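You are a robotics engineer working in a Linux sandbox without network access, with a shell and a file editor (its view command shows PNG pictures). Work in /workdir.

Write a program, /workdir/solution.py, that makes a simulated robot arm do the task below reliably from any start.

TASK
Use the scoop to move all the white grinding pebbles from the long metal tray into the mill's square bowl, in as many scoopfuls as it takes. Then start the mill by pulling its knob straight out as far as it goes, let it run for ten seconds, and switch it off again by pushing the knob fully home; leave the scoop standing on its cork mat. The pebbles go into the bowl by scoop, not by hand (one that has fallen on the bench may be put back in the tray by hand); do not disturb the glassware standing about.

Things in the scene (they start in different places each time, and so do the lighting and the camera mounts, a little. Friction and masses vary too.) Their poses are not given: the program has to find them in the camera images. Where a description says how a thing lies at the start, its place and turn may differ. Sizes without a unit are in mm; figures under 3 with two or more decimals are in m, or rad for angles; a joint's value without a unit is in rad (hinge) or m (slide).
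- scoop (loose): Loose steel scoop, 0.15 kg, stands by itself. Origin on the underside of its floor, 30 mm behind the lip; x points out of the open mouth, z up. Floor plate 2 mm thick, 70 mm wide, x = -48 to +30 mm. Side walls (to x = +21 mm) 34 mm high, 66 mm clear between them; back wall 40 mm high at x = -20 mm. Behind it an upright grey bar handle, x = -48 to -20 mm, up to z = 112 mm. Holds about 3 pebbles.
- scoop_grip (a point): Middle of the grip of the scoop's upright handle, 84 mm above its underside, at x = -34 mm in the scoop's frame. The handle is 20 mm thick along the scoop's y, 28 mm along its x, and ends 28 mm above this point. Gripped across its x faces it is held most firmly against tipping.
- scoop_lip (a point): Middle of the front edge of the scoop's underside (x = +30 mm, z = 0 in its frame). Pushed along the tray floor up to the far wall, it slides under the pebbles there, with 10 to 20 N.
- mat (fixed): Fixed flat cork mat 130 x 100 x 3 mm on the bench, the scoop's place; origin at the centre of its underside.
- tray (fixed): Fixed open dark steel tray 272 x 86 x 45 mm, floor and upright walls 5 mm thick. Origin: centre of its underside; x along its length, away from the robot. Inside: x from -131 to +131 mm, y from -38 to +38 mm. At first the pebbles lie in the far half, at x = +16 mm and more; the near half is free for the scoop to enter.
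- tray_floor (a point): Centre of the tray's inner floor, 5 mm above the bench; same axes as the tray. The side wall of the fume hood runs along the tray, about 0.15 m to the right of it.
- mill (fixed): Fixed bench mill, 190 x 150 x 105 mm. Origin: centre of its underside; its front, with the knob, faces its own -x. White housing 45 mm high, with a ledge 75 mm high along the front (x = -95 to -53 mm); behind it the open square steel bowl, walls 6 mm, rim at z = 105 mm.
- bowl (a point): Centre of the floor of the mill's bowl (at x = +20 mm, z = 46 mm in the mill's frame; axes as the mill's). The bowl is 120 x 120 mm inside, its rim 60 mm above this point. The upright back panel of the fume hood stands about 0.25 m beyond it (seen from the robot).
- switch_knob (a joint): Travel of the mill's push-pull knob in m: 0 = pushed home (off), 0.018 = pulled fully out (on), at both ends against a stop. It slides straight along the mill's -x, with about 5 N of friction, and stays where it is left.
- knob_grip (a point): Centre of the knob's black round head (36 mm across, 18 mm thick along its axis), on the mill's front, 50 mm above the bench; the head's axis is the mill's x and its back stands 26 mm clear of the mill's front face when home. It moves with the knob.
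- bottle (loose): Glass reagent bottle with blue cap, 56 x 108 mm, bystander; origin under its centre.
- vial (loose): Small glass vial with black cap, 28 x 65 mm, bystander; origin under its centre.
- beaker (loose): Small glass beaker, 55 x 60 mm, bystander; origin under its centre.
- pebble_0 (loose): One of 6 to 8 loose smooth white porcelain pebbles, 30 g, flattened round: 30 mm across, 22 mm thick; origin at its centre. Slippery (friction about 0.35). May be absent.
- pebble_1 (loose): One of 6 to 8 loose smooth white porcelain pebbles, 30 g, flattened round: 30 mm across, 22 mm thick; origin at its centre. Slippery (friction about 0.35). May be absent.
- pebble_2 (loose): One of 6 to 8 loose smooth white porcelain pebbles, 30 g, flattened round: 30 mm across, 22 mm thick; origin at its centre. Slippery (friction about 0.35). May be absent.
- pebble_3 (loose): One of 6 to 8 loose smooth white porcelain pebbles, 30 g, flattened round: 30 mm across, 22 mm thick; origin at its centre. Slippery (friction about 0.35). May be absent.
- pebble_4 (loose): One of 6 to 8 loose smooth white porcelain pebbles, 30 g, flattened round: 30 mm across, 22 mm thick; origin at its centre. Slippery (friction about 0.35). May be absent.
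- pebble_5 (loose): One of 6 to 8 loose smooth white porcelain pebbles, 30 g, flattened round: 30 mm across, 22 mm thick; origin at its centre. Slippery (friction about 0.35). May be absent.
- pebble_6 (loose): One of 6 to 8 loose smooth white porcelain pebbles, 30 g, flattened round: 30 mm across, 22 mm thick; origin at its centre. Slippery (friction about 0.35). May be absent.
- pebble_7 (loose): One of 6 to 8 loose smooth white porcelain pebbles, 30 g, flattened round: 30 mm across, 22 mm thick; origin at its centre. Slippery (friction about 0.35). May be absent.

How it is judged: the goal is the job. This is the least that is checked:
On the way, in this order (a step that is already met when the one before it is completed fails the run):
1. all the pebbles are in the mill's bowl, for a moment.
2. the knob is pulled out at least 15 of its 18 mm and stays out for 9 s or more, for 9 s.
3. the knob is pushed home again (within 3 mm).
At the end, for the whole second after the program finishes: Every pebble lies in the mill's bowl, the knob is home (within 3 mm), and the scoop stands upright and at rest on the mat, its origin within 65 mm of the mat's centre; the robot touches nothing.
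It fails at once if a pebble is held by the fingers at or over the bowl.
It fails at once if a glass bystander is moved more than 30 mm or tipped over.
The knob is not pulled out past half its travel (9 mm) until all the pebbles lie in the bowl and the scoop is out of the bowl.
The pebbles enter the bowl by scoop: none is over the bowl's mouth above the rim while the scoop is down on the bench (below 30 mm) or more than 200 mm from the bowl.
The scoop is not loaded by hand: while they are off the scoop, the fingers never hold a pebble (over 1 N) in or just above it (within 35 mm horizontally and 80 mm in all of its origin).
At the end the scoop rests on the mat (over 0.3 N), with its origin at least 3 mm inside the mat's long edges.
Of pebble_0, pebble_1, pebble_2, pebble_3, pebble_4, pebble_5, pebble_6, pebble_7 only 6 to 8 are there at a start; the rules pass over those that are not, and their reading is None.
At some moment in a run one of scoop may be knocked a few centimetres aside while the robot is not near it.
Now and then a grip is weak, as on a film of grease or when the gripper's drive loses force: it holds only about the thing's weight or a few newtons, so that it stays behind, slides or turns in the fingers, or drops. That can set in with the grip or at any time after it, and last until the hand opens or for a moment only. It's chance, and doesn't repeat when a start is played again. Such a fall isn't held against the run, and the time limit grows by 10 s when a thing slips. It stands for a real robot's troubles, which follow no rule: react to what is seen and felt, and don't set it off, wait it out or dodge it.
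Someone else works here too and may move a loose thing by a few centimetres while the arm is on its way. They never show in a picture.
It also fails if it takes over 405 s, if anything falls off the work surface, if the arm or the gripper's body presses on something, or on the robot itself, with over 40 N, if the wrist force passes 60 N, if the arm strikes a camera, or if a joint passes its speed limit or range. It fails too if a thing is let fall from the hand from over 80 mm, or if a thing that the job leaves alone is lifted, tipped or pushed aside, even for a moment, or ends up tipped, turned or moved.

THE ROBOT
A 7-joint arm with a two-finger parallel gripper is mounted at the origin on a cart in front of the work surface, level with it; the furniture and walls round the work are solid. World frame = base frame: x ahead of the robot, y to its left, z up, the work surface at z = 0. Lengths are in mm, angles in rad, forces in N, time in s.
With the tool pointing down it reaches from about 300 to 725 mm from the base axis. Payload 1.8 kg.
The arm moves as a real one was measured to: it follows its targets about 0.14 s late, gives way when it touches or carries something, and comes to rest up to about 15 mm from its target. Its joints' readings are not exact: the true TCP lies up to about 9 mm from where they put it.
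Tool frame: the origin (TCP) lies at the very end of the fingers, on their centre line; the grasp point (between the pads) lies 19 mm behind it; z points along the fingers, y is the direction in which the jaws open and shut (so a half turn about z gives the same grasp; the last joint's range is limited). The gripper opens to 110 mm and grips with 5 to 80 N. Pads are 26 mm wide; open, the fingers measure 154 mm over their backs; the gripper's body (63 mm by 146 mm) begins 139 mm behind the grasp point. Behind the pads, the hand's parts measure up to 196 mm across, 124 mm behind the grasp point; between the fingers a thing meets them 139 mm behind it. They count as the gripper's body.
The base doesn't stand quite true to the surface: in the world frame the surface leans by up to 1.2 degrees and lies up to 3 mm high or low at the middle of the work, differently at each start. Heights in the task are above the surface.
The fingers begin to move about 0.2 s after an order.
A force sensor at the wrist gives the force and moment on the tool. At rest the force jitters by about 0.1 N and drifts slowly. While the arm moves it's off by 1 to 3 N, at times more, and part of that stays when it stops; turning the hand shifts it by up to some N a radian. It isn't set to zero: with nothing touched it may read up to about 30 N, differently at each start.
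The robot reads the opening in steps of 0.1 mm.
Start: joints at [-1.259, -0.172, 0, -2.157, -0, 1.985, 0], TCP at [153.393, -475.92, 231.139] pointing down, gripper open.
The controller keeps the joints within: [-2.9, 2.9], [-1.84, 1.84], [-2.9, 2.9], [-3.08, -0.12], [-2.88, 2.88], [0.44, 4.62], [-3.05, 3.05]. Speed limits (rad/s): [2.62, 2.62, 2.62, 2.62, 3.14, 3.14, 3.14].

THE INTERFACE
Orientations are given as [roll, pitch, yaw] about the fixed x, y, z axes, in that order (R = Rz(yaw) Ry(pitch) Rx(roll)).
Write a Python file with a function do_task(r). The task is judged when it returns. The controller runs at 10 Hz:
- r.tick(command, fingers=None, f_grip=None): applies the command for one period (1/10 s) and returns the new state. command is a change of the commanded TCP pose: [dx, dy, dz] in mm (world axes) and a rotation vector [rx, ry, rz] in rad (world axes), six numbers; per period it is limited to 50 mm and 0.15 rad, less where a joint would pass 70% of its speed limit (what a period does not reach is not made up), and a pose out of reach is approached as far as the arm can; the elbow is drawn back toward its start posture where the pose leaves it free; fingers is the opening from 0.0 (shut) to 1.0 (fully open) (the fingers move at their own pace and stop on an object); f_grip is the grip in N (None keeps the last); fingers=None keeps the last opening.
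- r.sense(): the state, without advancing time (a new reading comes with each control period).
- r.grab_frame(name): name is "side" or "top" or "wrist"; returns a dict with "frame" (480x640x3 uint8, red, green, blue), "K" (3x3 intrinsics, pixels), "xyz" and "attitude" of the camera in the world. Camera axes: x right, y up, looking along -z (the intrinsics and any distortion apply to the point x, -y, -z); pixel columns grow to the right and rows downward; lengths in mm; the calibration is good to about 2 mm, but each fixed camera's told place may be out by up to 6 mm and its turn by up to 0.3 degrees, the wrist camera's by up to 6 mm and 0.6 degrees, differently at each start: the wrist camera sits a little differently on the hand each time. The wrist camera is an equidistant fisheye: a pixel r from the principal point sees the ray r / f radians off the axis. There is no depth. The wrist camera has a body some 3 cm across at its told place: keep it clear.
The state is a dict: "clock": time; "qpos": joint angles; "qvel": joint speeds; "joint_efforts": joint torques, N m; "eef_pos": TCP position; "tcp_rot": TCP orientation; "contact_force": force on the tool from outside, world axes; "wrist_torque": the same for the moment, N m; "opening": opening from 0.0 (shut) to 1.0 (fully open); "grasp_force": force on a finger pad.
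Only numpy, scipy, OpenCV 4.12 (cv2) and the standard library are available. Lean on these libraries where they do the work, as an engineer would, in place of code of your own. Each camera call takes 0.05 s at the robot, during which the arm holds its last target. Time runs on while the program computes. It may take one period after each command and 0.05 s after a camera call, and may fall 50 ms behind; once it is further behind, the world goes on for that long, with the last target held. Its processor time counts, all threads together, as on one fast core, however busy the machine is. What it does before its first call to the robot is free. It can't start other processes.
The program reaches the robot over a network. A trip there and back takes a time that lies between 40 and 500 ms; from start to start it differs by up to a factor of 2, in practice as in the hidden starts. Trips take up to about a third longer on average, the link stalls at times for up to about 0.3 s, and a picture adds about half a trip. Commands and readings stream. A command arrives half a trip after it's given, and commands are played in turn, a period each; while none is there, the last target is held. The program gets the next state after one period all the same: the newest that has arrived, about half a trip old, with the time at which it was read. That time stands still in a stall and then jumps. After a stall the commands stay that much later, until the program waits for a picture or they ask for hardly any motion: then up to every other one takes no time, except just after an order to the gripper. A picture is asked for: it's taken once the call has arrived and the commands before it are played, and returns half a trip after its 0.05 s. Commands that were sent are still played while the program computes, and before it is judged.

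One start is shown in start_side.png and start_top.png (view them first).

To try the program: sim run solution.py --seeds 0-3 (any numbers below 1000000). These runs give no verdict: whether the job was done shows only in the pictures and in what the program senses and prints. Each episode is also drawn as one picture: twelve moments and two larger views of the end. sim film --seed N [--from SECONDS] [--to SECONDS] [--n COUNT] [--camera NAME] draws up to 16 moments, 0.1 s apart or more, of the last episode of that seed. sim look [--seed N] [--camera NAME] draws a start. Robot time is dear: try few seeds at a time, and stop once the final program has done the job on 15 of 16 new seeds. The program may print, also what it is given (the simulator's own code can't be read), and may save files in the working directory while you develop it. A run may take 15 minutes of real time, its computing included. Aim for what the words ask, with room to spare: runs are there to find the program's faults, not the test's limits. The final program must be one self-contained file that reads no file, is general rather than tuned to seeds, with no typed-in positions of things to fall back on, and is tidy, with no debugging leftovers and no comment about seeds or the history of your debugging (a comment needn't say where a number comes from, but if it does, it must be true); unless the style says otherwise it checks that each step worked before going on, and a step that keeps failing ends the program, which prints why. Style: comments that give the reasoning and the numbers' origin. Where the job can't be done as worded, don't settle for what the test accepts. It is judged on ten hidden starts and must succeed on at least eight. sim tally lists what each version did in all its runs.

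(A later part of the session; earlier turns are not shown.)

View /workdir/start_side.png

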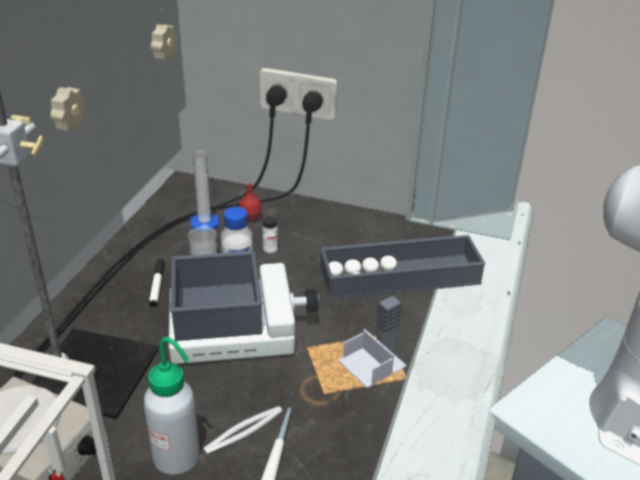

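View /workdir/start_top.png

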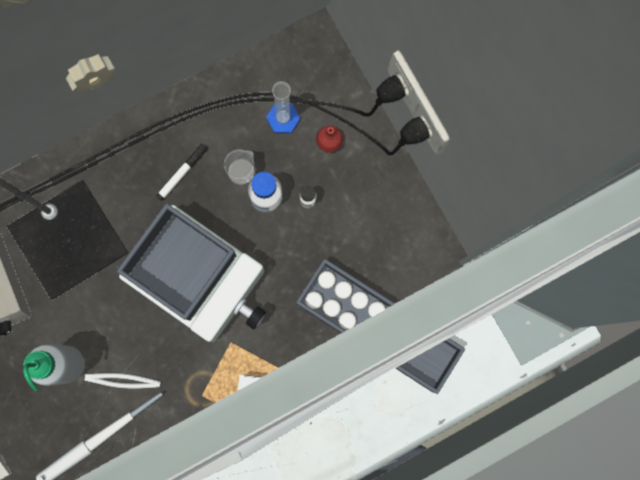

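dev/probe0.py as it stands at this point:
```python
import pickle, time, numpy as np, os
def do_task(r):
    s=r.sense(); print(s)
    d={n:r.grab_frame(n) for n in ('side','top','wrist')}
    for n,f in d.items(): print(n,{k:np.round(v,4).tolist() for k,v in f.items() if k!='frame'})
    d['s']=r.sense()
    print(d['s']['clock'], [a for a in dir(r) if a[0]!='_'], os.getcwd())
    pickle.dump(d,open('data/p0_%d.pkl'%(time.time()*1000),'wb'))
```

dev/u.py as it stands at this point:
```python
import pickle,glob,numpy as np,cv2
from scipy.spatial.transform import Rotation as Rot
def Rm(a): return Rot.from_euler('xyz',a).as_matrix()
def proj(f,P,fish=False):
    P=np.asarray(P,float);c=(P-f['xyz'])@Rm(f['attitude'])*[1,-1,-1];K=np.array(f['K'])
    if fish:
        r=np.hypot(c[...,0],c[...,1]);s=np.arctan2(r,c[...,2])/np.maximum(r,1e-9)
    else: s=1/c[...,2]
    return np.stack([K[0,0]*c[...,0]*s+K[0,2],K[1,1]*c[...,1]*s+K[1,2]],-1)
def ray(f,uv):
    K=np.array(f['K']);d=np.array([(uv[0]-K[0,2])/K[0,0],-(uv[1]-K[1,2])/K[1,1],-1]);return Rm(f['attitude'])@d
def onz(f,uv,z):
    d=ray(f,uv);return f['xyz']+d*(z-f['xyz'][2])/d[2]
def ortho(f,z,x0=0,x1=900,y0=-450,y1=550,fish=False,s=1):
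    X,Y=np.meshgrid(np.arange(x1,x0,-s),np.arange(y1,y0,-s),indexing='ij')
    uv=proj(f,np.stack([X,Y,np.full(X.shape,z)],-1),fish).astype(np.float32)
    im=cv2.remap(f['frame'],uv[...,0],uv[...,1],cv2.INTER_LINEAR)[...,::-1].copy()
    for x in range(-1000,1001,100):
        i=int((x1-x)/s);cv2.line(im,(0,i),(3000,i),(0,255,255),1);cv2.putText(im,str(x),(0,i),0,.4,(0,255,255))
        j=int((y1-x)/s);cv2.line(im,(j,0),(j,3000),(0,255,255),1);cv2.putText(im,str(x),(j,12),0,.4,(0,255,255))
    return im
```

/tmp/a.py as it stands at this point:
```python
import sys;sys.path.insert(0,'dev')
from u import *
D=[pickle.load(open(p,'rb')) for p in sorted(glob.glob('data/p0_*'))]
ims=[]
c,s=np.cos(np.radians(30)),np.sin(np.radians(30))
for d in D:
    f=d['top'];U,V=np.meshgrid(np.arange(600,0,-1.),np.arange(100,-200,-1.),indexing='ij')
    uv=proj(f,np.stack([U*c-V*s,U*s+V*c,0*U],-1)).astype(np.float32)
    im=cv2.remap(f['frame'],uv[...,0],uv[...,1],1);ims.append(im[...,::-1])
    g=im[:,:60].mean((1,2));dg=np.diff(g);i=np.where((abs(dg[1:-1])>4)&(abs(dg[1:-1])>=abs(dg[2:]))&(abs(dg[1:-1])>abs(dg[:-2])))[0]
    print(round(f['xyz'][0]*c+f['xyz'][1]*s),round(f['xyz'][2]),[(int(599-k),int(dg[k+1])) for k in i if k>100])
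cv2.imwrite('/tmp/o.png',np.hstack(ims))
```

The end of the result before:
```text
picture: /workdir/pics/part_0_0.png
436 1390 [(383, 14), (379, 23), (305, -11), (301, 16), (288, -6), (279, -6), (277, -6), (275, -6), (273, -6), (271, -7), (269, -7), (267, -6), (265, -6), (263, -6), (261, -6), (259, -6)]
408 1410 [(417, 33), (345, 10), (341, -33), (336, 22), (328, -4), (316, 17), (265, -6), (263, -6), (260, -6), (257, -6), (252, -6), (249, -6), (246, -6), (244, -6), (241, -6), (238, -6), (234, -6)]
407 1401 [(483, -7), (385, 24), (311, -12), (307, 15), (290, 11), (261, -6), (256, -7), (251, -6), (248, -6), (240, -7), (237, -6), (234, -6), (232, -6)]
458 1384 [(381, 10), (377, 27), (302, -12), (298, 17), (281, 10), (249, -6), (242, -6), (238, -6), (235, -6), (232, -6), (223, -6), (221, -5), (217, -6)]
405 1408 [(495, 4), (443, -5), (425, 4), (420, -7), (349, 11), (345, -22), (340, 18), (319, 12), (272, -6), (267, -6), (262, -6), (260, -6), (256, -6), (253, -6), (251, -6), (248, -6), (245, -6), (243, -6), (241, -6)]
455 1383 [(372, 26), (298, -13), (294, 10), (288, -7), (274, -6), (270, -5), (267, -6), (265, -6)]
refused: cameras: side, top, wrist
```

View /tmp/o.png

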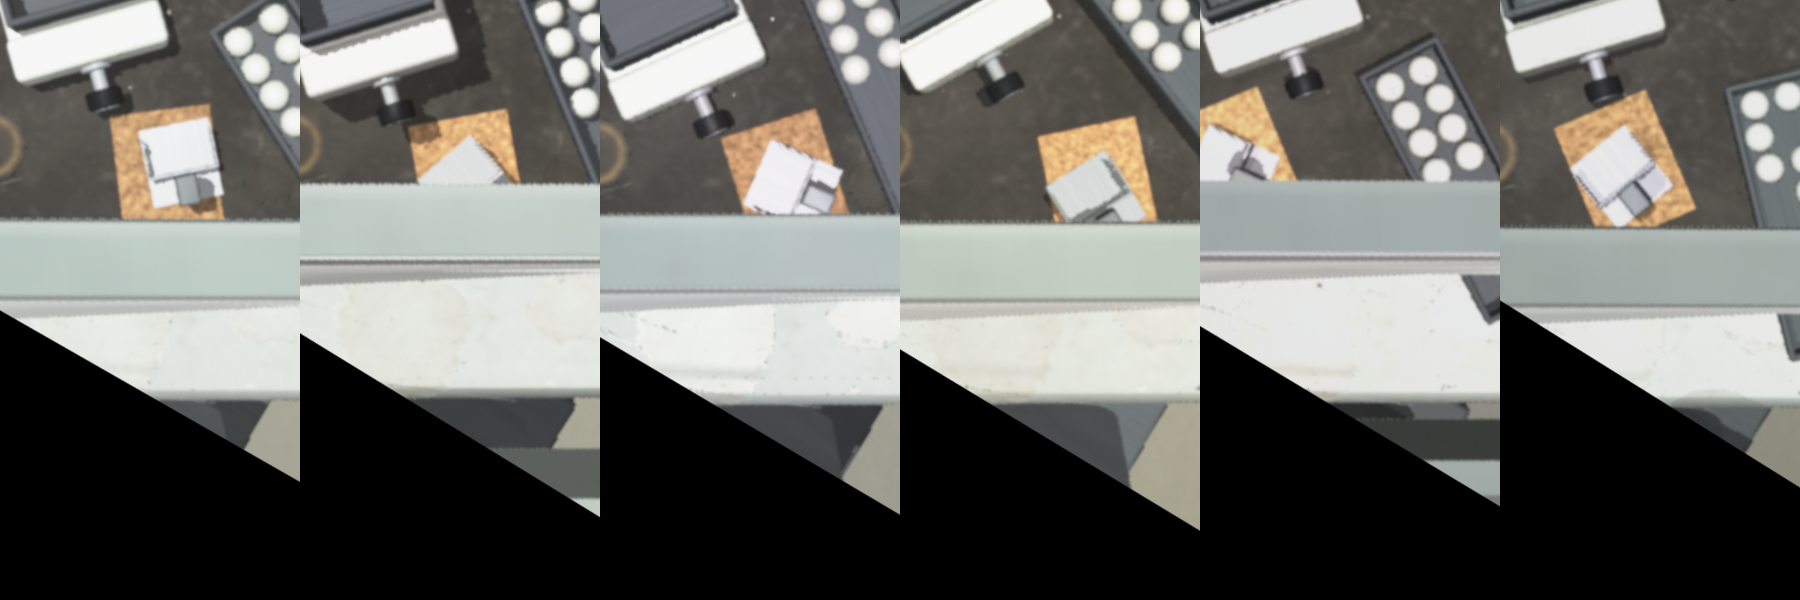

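```bash
cd /workdir; cat > dev/probe0.py <<'E'
import pickle, time, numpy as np, os
def do_task(r):
    d={n:r.grab_frame(n) for n in ('side','top','wrist')}
    d['s']=r.sense(); k='%.2f'%d['top']['xyz'][0]; print(k)
    pickle.dump(d,open('data/p0_%s.pkl'%k,'wb'))
E
sim run dev/probe0.py --seeds 6-29 | grep -v -e peaks -e printed | paste - - 
cat > dev/probe1.py <<'E'
import pickle, numpy as np
from scipy.spatial.transform import Rotation as Rot
def down(yaw,pitch=0): return Rot.from_euler('xyz',[np.pi,pitch,yaw])
def do_task(r):
    s=r.sense(); P=[np.array(s['eef_pos']),Rot.from_euler('xyz',s['tcp_rot'])]; log=[]; fr=[]
    def step(p,R,**k):
        s=r.tick(np.r_[p-P[0],(R*P[1].inv()).as_rotvec()],**k); P[:]=p,R; log.append((p,R.as_rotvec(),s))
    def move(p,R,T,w=8):
        p0,R0=P; n=int(T*10); rv=(R*R0.inv()).as_rotvec()
        for i in range(1,n+1):
            a=.5-.5*np.cos(np.pi*i/n); step(p0+a*(np.array(p)-p0),Rot.from_rotvec(a*rv)*R0)
        for i in range(w): step(*P)
        s=log[-1][2]; print(np.round(s['eef_pos']-P[0],1),np.round((Rot.from_euler('xyz',s['tcp_rot'])*P[1].inv()).as_rotvec(),3),np.round(s['qpos'],2),np.round(s['contact_force'],1))
    def snap(*ns):
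        for n in ns: fr.append((n,r.grab_frame(n),r.sense()))
    pol=lambda rr,a,z:[rr*np.cos(a),rr*np.sin(a),z]
    snap('side','top')
    move(pol(330,-1.2,200),down(-1.2),1.5)
    move(pol(330,-.6,200),down(-.6),1.5); snap('wrist')
    move(pol(330,0,200),down(0),1.5); snap('wrist')
    move(pol(440,.2,250),down(.2,-.8),2.5); snap('wrist')
    move(pol(500,.4,380),down(.4,-1.45),2.5); snap('wrist','side')
    move(pol(500,.4,500),down(.2,-1.75),2); snap('wrist')
    move(pol(500,.4,300),down(.1,-1.45),2); snap('wrist')
    move(pol(400,.35,170),down(.35),3); snap('wrist','side','top')
    move(pol(400,.35,170),down(-.5),2); snap('wrist','side')
    move([470,60,170],down(-.5),2); snap('wrist')
    move([520,300,190],down(.8),2); snap('wrist','side','top')
    pickle.dump((log,fr),open('data/p1.pkl','wb'))
E
sim run dev/probe1.py --seeds 1
```

```text
seed 6: ran (2.43 s)	    419.85
seed 7: ran (2.18 s)	    403.72
seed 8: ran (2.35 s)	    400.56
seed 9: ran (2.38 s)	    408.46
seed 10: ran (2.38 s)	    423.78
seed 11: ran (2.37 s)	    382.13
seed 12: ran (2.28 s)	    377.98
seed 13: ran (2.48 s)	    431.84
seed 14: ran (2.28 s)	    378.94
seed 15: ran (2.25 s)	    390.50
seed 16: ran (2.16 s)	    393.72
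seed 17: ran (2.14 s)	    406.50
seed 18: ran (2.52 s)	    363.07
seed 19: ran (2.29 s)	    380.99
seed 20: ran (2.1 s)	    405.26
seed 21: ran (2.4 s)	    439.79
seed 22: ran (2.47 s)	    429.40
seed 23: ran (2.08 s)	    388.93
seed 24: ran (2.15 s)	    396.70
seed 25: ran (2.13 s)	    418.82
seed 26: ran (2.42 s)	    399.05
seed 27: ran (2.21 s)	    385.80
seed 28: ran (2.22 s)	    371.79
seed 29: ran (2.15 s)	    414.08
24 run	
seed 1: ran (40.15 s)
  peaks (forces smoothed over 0.04 s; joint_speed as a share of its limit): {'wrist_N': 1.22, 'joint_speed': 0.72}
  printed:
    [-3.7 -5.2 -2.2] [ 0.003  0.014 -0.011] [-1.23 -0.68  0.02 -2.68  0.    1.99  0.  ] [ 0.4 -4.4 -1.9]
    [-5.4  1.2 -2.4] [-0.005  0.006 -0.013] [-0.77 -0.73  0.15 -2.7   0.1   1.98 -0.08] [ 0.9 -4.3 -1.9]
    [-4.3 -0.2 -2.4] [ 0.002  0.002 -0.012] [-0.22 -0.73  0.2  -2.7   0.14  1.97 -0.12] [ 0.7 -3.2 -2.3]
    [-2.5  1.1 -4.1] [ 0.005  0.045 -0.009] [-0.31 -1.26  0.71 -3.06  1.2   2.46 -0.74] [ 0.6 -3.5 -1.6]
    [ 5.9 -3.7  5.7] [-0.013  0.03  -0.003] [-0.2  -1.33  0.88 -3.03  2.43  2.64 -1.65] [-0.4 -3.5 -1.9]
    [ 9.7  2.3 -3.7] [-0.     0.055  0.008] [-0.34 -1.52  1.07 -2.85  2.78  2.84 -1.66] [-0.6 -4.1 -2. ]
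    [11.1  2.2  5.8] [0.001 0.032 0.001] [-0.33 -1.49  1.59 -2.86  2.73  2.97 -1.17] [-0.3 -3.8 -1.5]
    [16.6 14.3 38.3] [ 0.053 -0.13  -0.057] [ 2.07 -0.51 -1.34 -2.07  2.53  4.27 -2.46] [ 0.7 -3.2 -2.4]
    [10.9 18.8 36.2] [-0.038 -0.127 -0.049] [ 2.25 -0.57 -1.39 -2.06  2.41  4.38 -1.45] [ 0.9 -3.5 -1.4]
    [ 8.9 20.8 37.1] [-0.039 -0.134 -0.071] [ 2.29 -0.76 -1.54 -1.84  2.23  4.49 -1.62] [ 0.7 -4.  -1.9]
    [-12.3  -6.   25.2] [ 0.146 -0.092 -0.073] [ 2.9  -0.98 -1.65 -1.34  2.14  4.6  -2.77] [ 0.7 -3.1 -1.9]
seed 1 drawn, picture: /workdir/pics/film_31_1.png
1 run
```

View /workdir/pics/film_31_1.png

```bash
cd /workdir; cat >> dev/u.py <<'E'
def sheet(ims,n,path):
    ims=list(ims)
    while len(ims)%n: ims.append(0*ims[0])
    cv2.imwrite(path,np.vstack([np.hstack(ims[i:i+n]) for i in range(0,len(ims),n)]))
E
python3 -c "
import sys;sys.path.insert(0,'dev')
from u import *
log,fr=pickle.load(open('data/p1.pkl','rb'))
sheet([f['frame'][...,::-1] for n,f,s in fr if n=='wrist'],3,'/tmp/o.png')"
```

View /tmp/o.png

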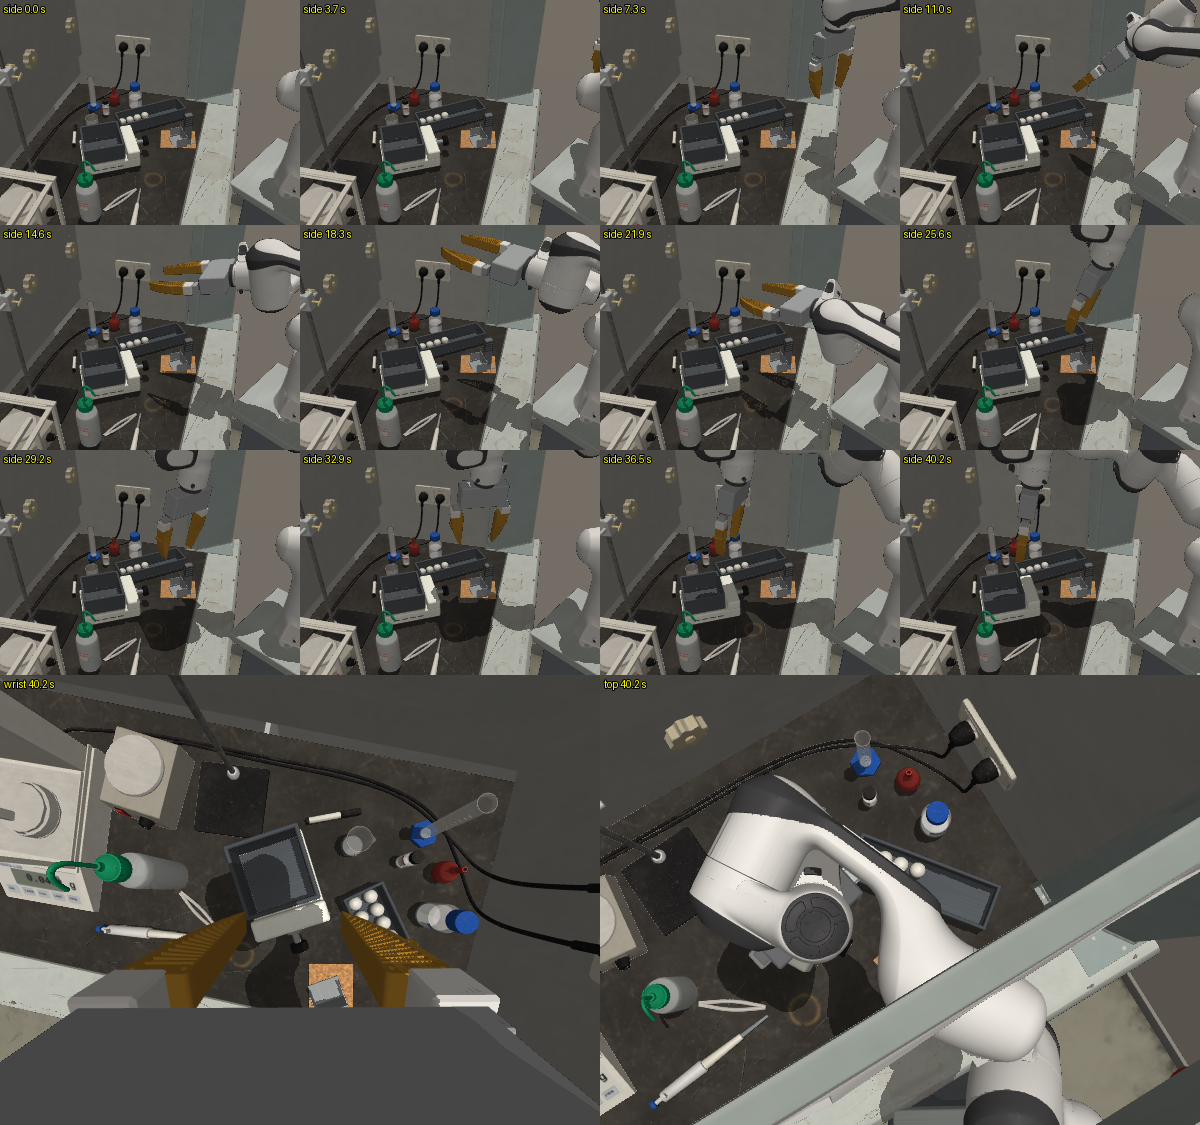

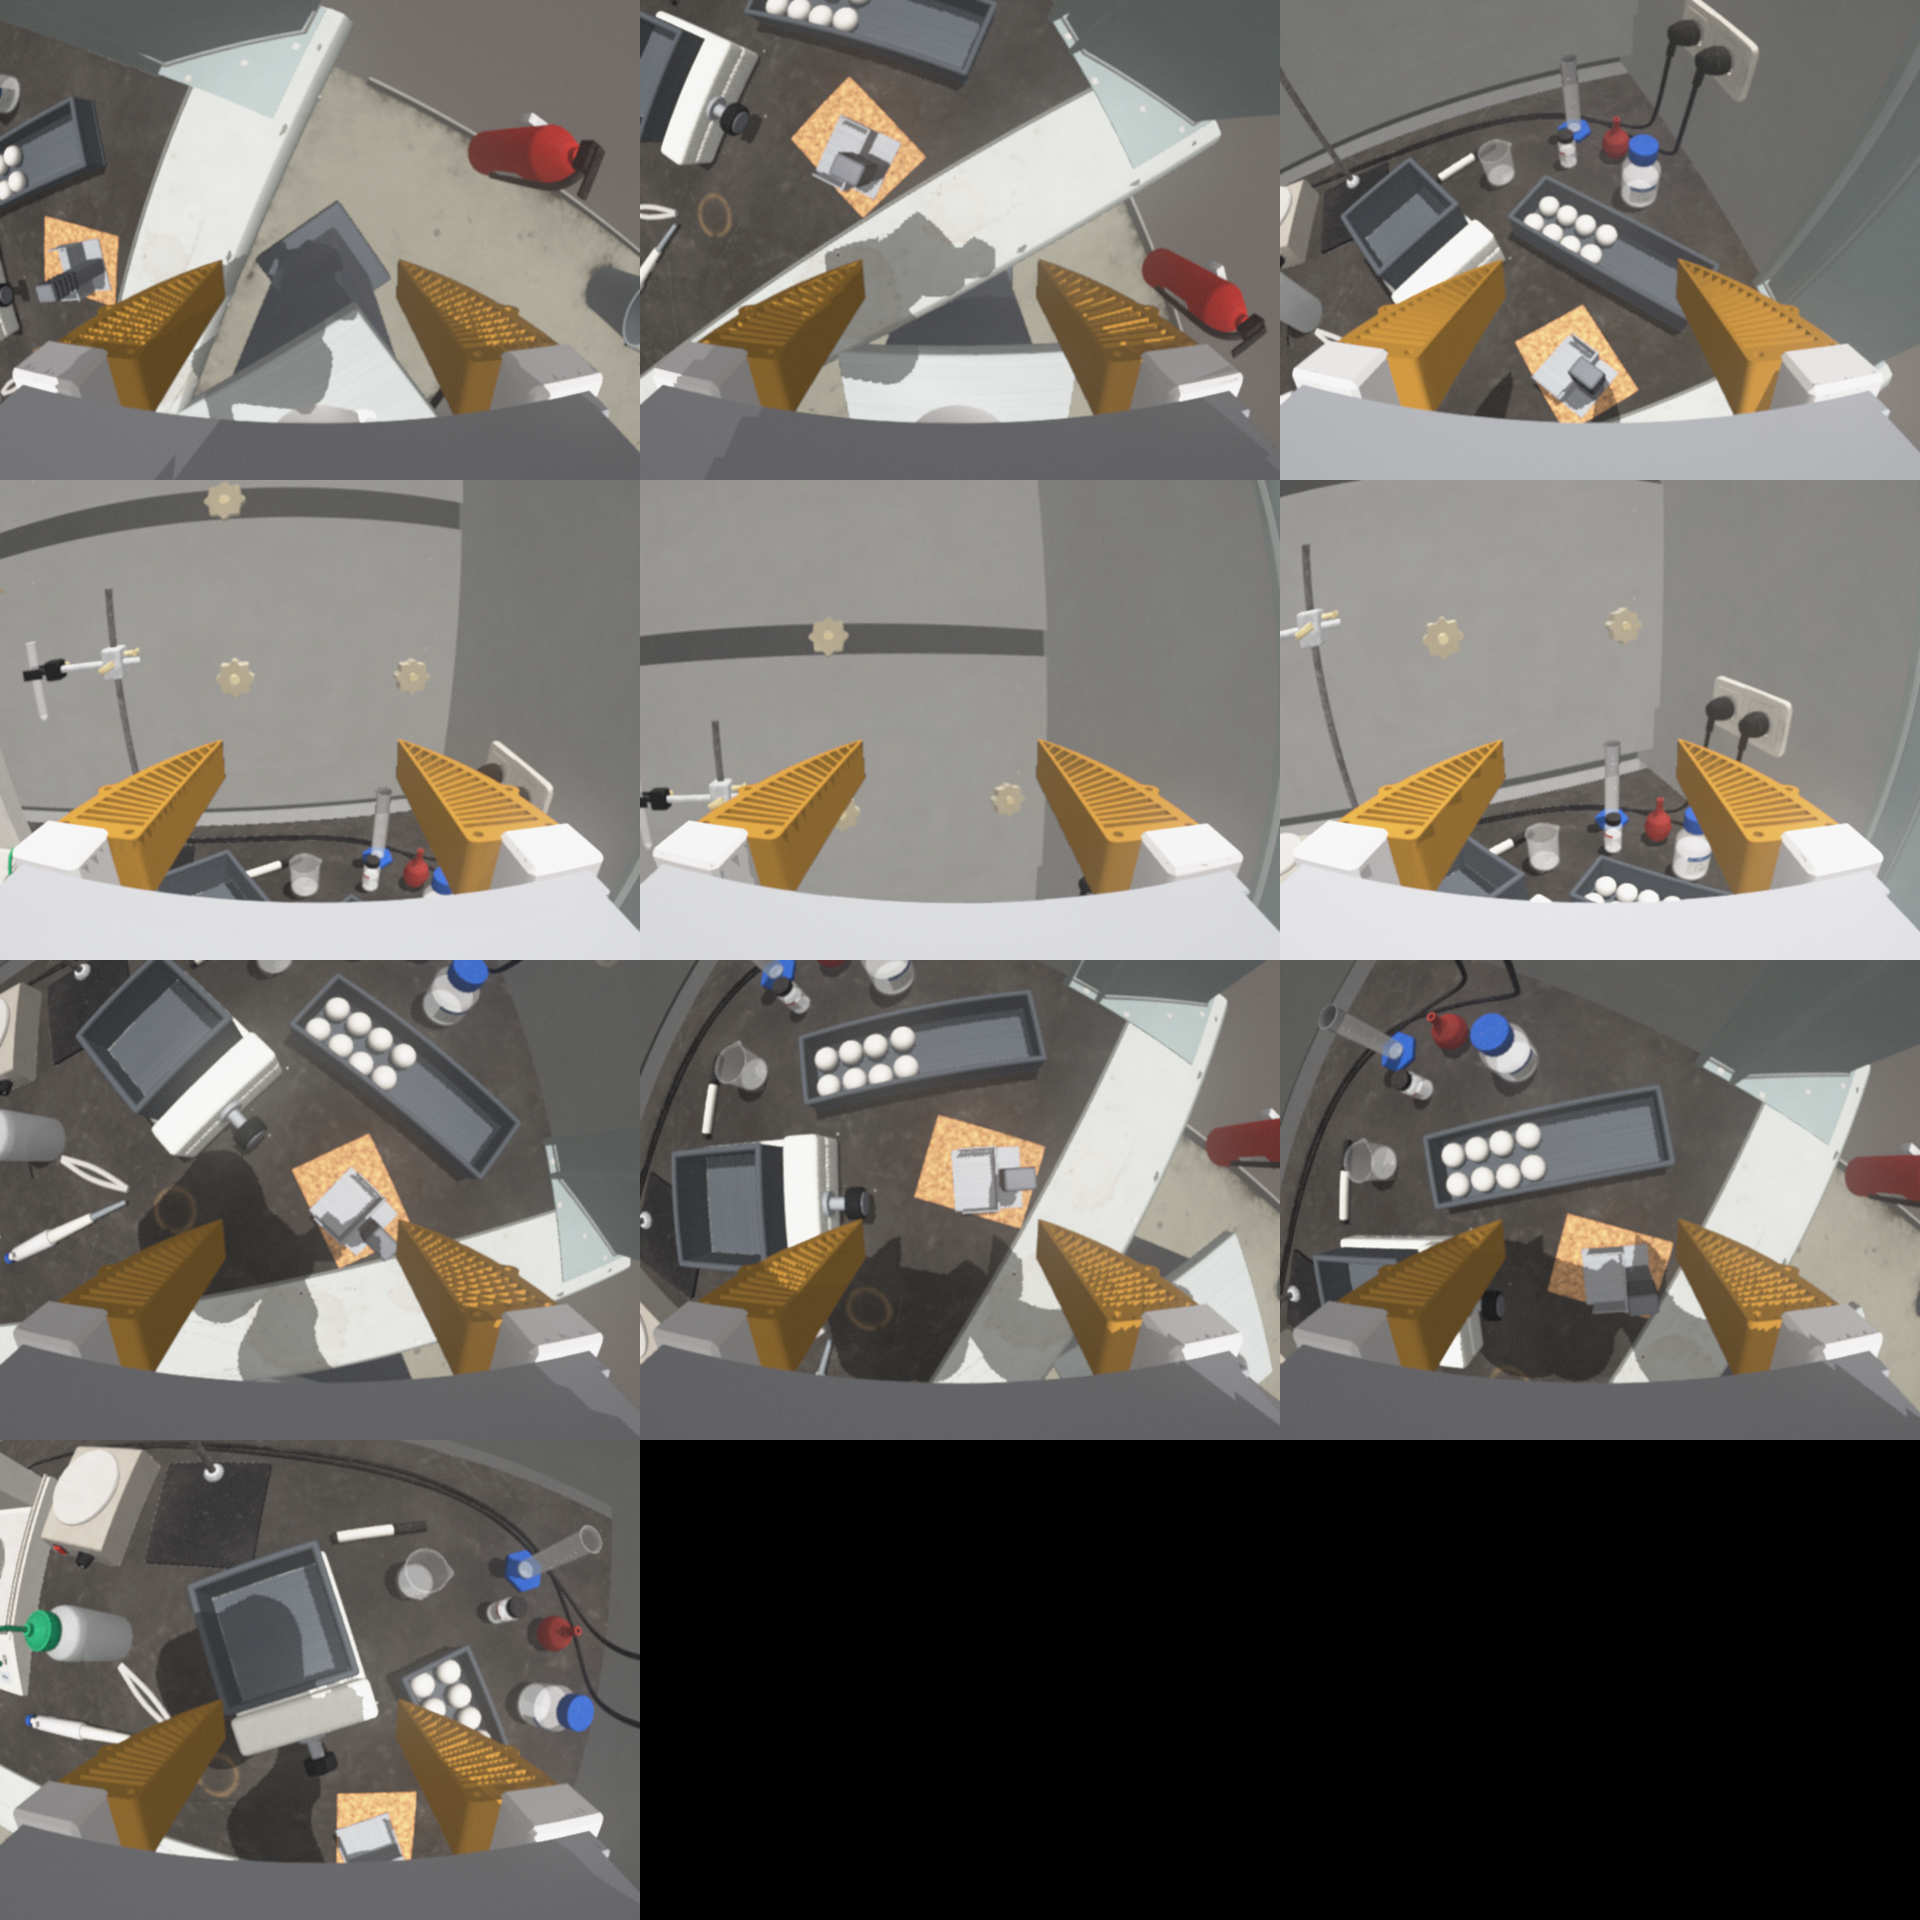

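```bash
cd /workdir; cat > /tmp/a.py <<'E'
import sys;sys.path.insert(0,'dev')
from u import *
D=[pickle.load(open(p,'rb')) for p in sorted(glob.glob('data/p0_*'))]
c,s=np.cos(np.radians(30)),np.sin(np.radians(30))
def hood(f,z,fish=False,st=2.):
    U,V=np.meshgrid(np.arange(850,150,-st),np.arange(200,-550,-st),indexing='ij')
    uv=proj(f,np.stack([U*c-V*s,U*s+V*c,0*U+z],-1),fish).astype(np.float32)
    im=cv2.remap(f['frame'],uv[...,0],uv[...,1],1)[...,::-1].copy()
    for x in range(-500,901,100):
        i=int((850-x)/st);cv2.line(im,(0,i),(10,i),(0,255,255),1);j=int((200-x)/st);cv2.line(im,(j,0),(j,10),(0,255,255),1)
        if st<2: cv2.line(im,(0,i),(1000,i),(0,255,255),1);cv2.line(im,(j,0),(j,1000),(0,255,255),1);cv2.putText(im,str(x),(0,i),0,.4,(0,255,255));cv2.putText(im,str(x),(j,12),0,.4,(0,255,255))
    return im
sheet([hood(d['top'],20) for d in D],6,'/tmp/o.png')
log,fr=pickle.load(open('data/p1.pkl','rb'))
W=[f for n,f,s in fr if n=='wrist']
sheet([hood(W[i],0,True,1.) for i in (1,8)],2,'/tmp/o2.png')
z=lambda f,x,y:cv2.resize(f['frame'][y-70:y+70,x-70:x+70,::-1],None,fx=4,fy=4,interpolation=cv2.INTER_CUBIC)
sheet([z(W[1],220,150),z(W[2],300,360),z(W[6],350,240),z(W[7],350,215),z(W[7],200,240),z(W[0],80,270)],3,'/tmp/o3.png')
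E
python3 /tmp/a.py
```

View /tmp/o.png

View /tmp/o2.png

View /tmp/o3.png

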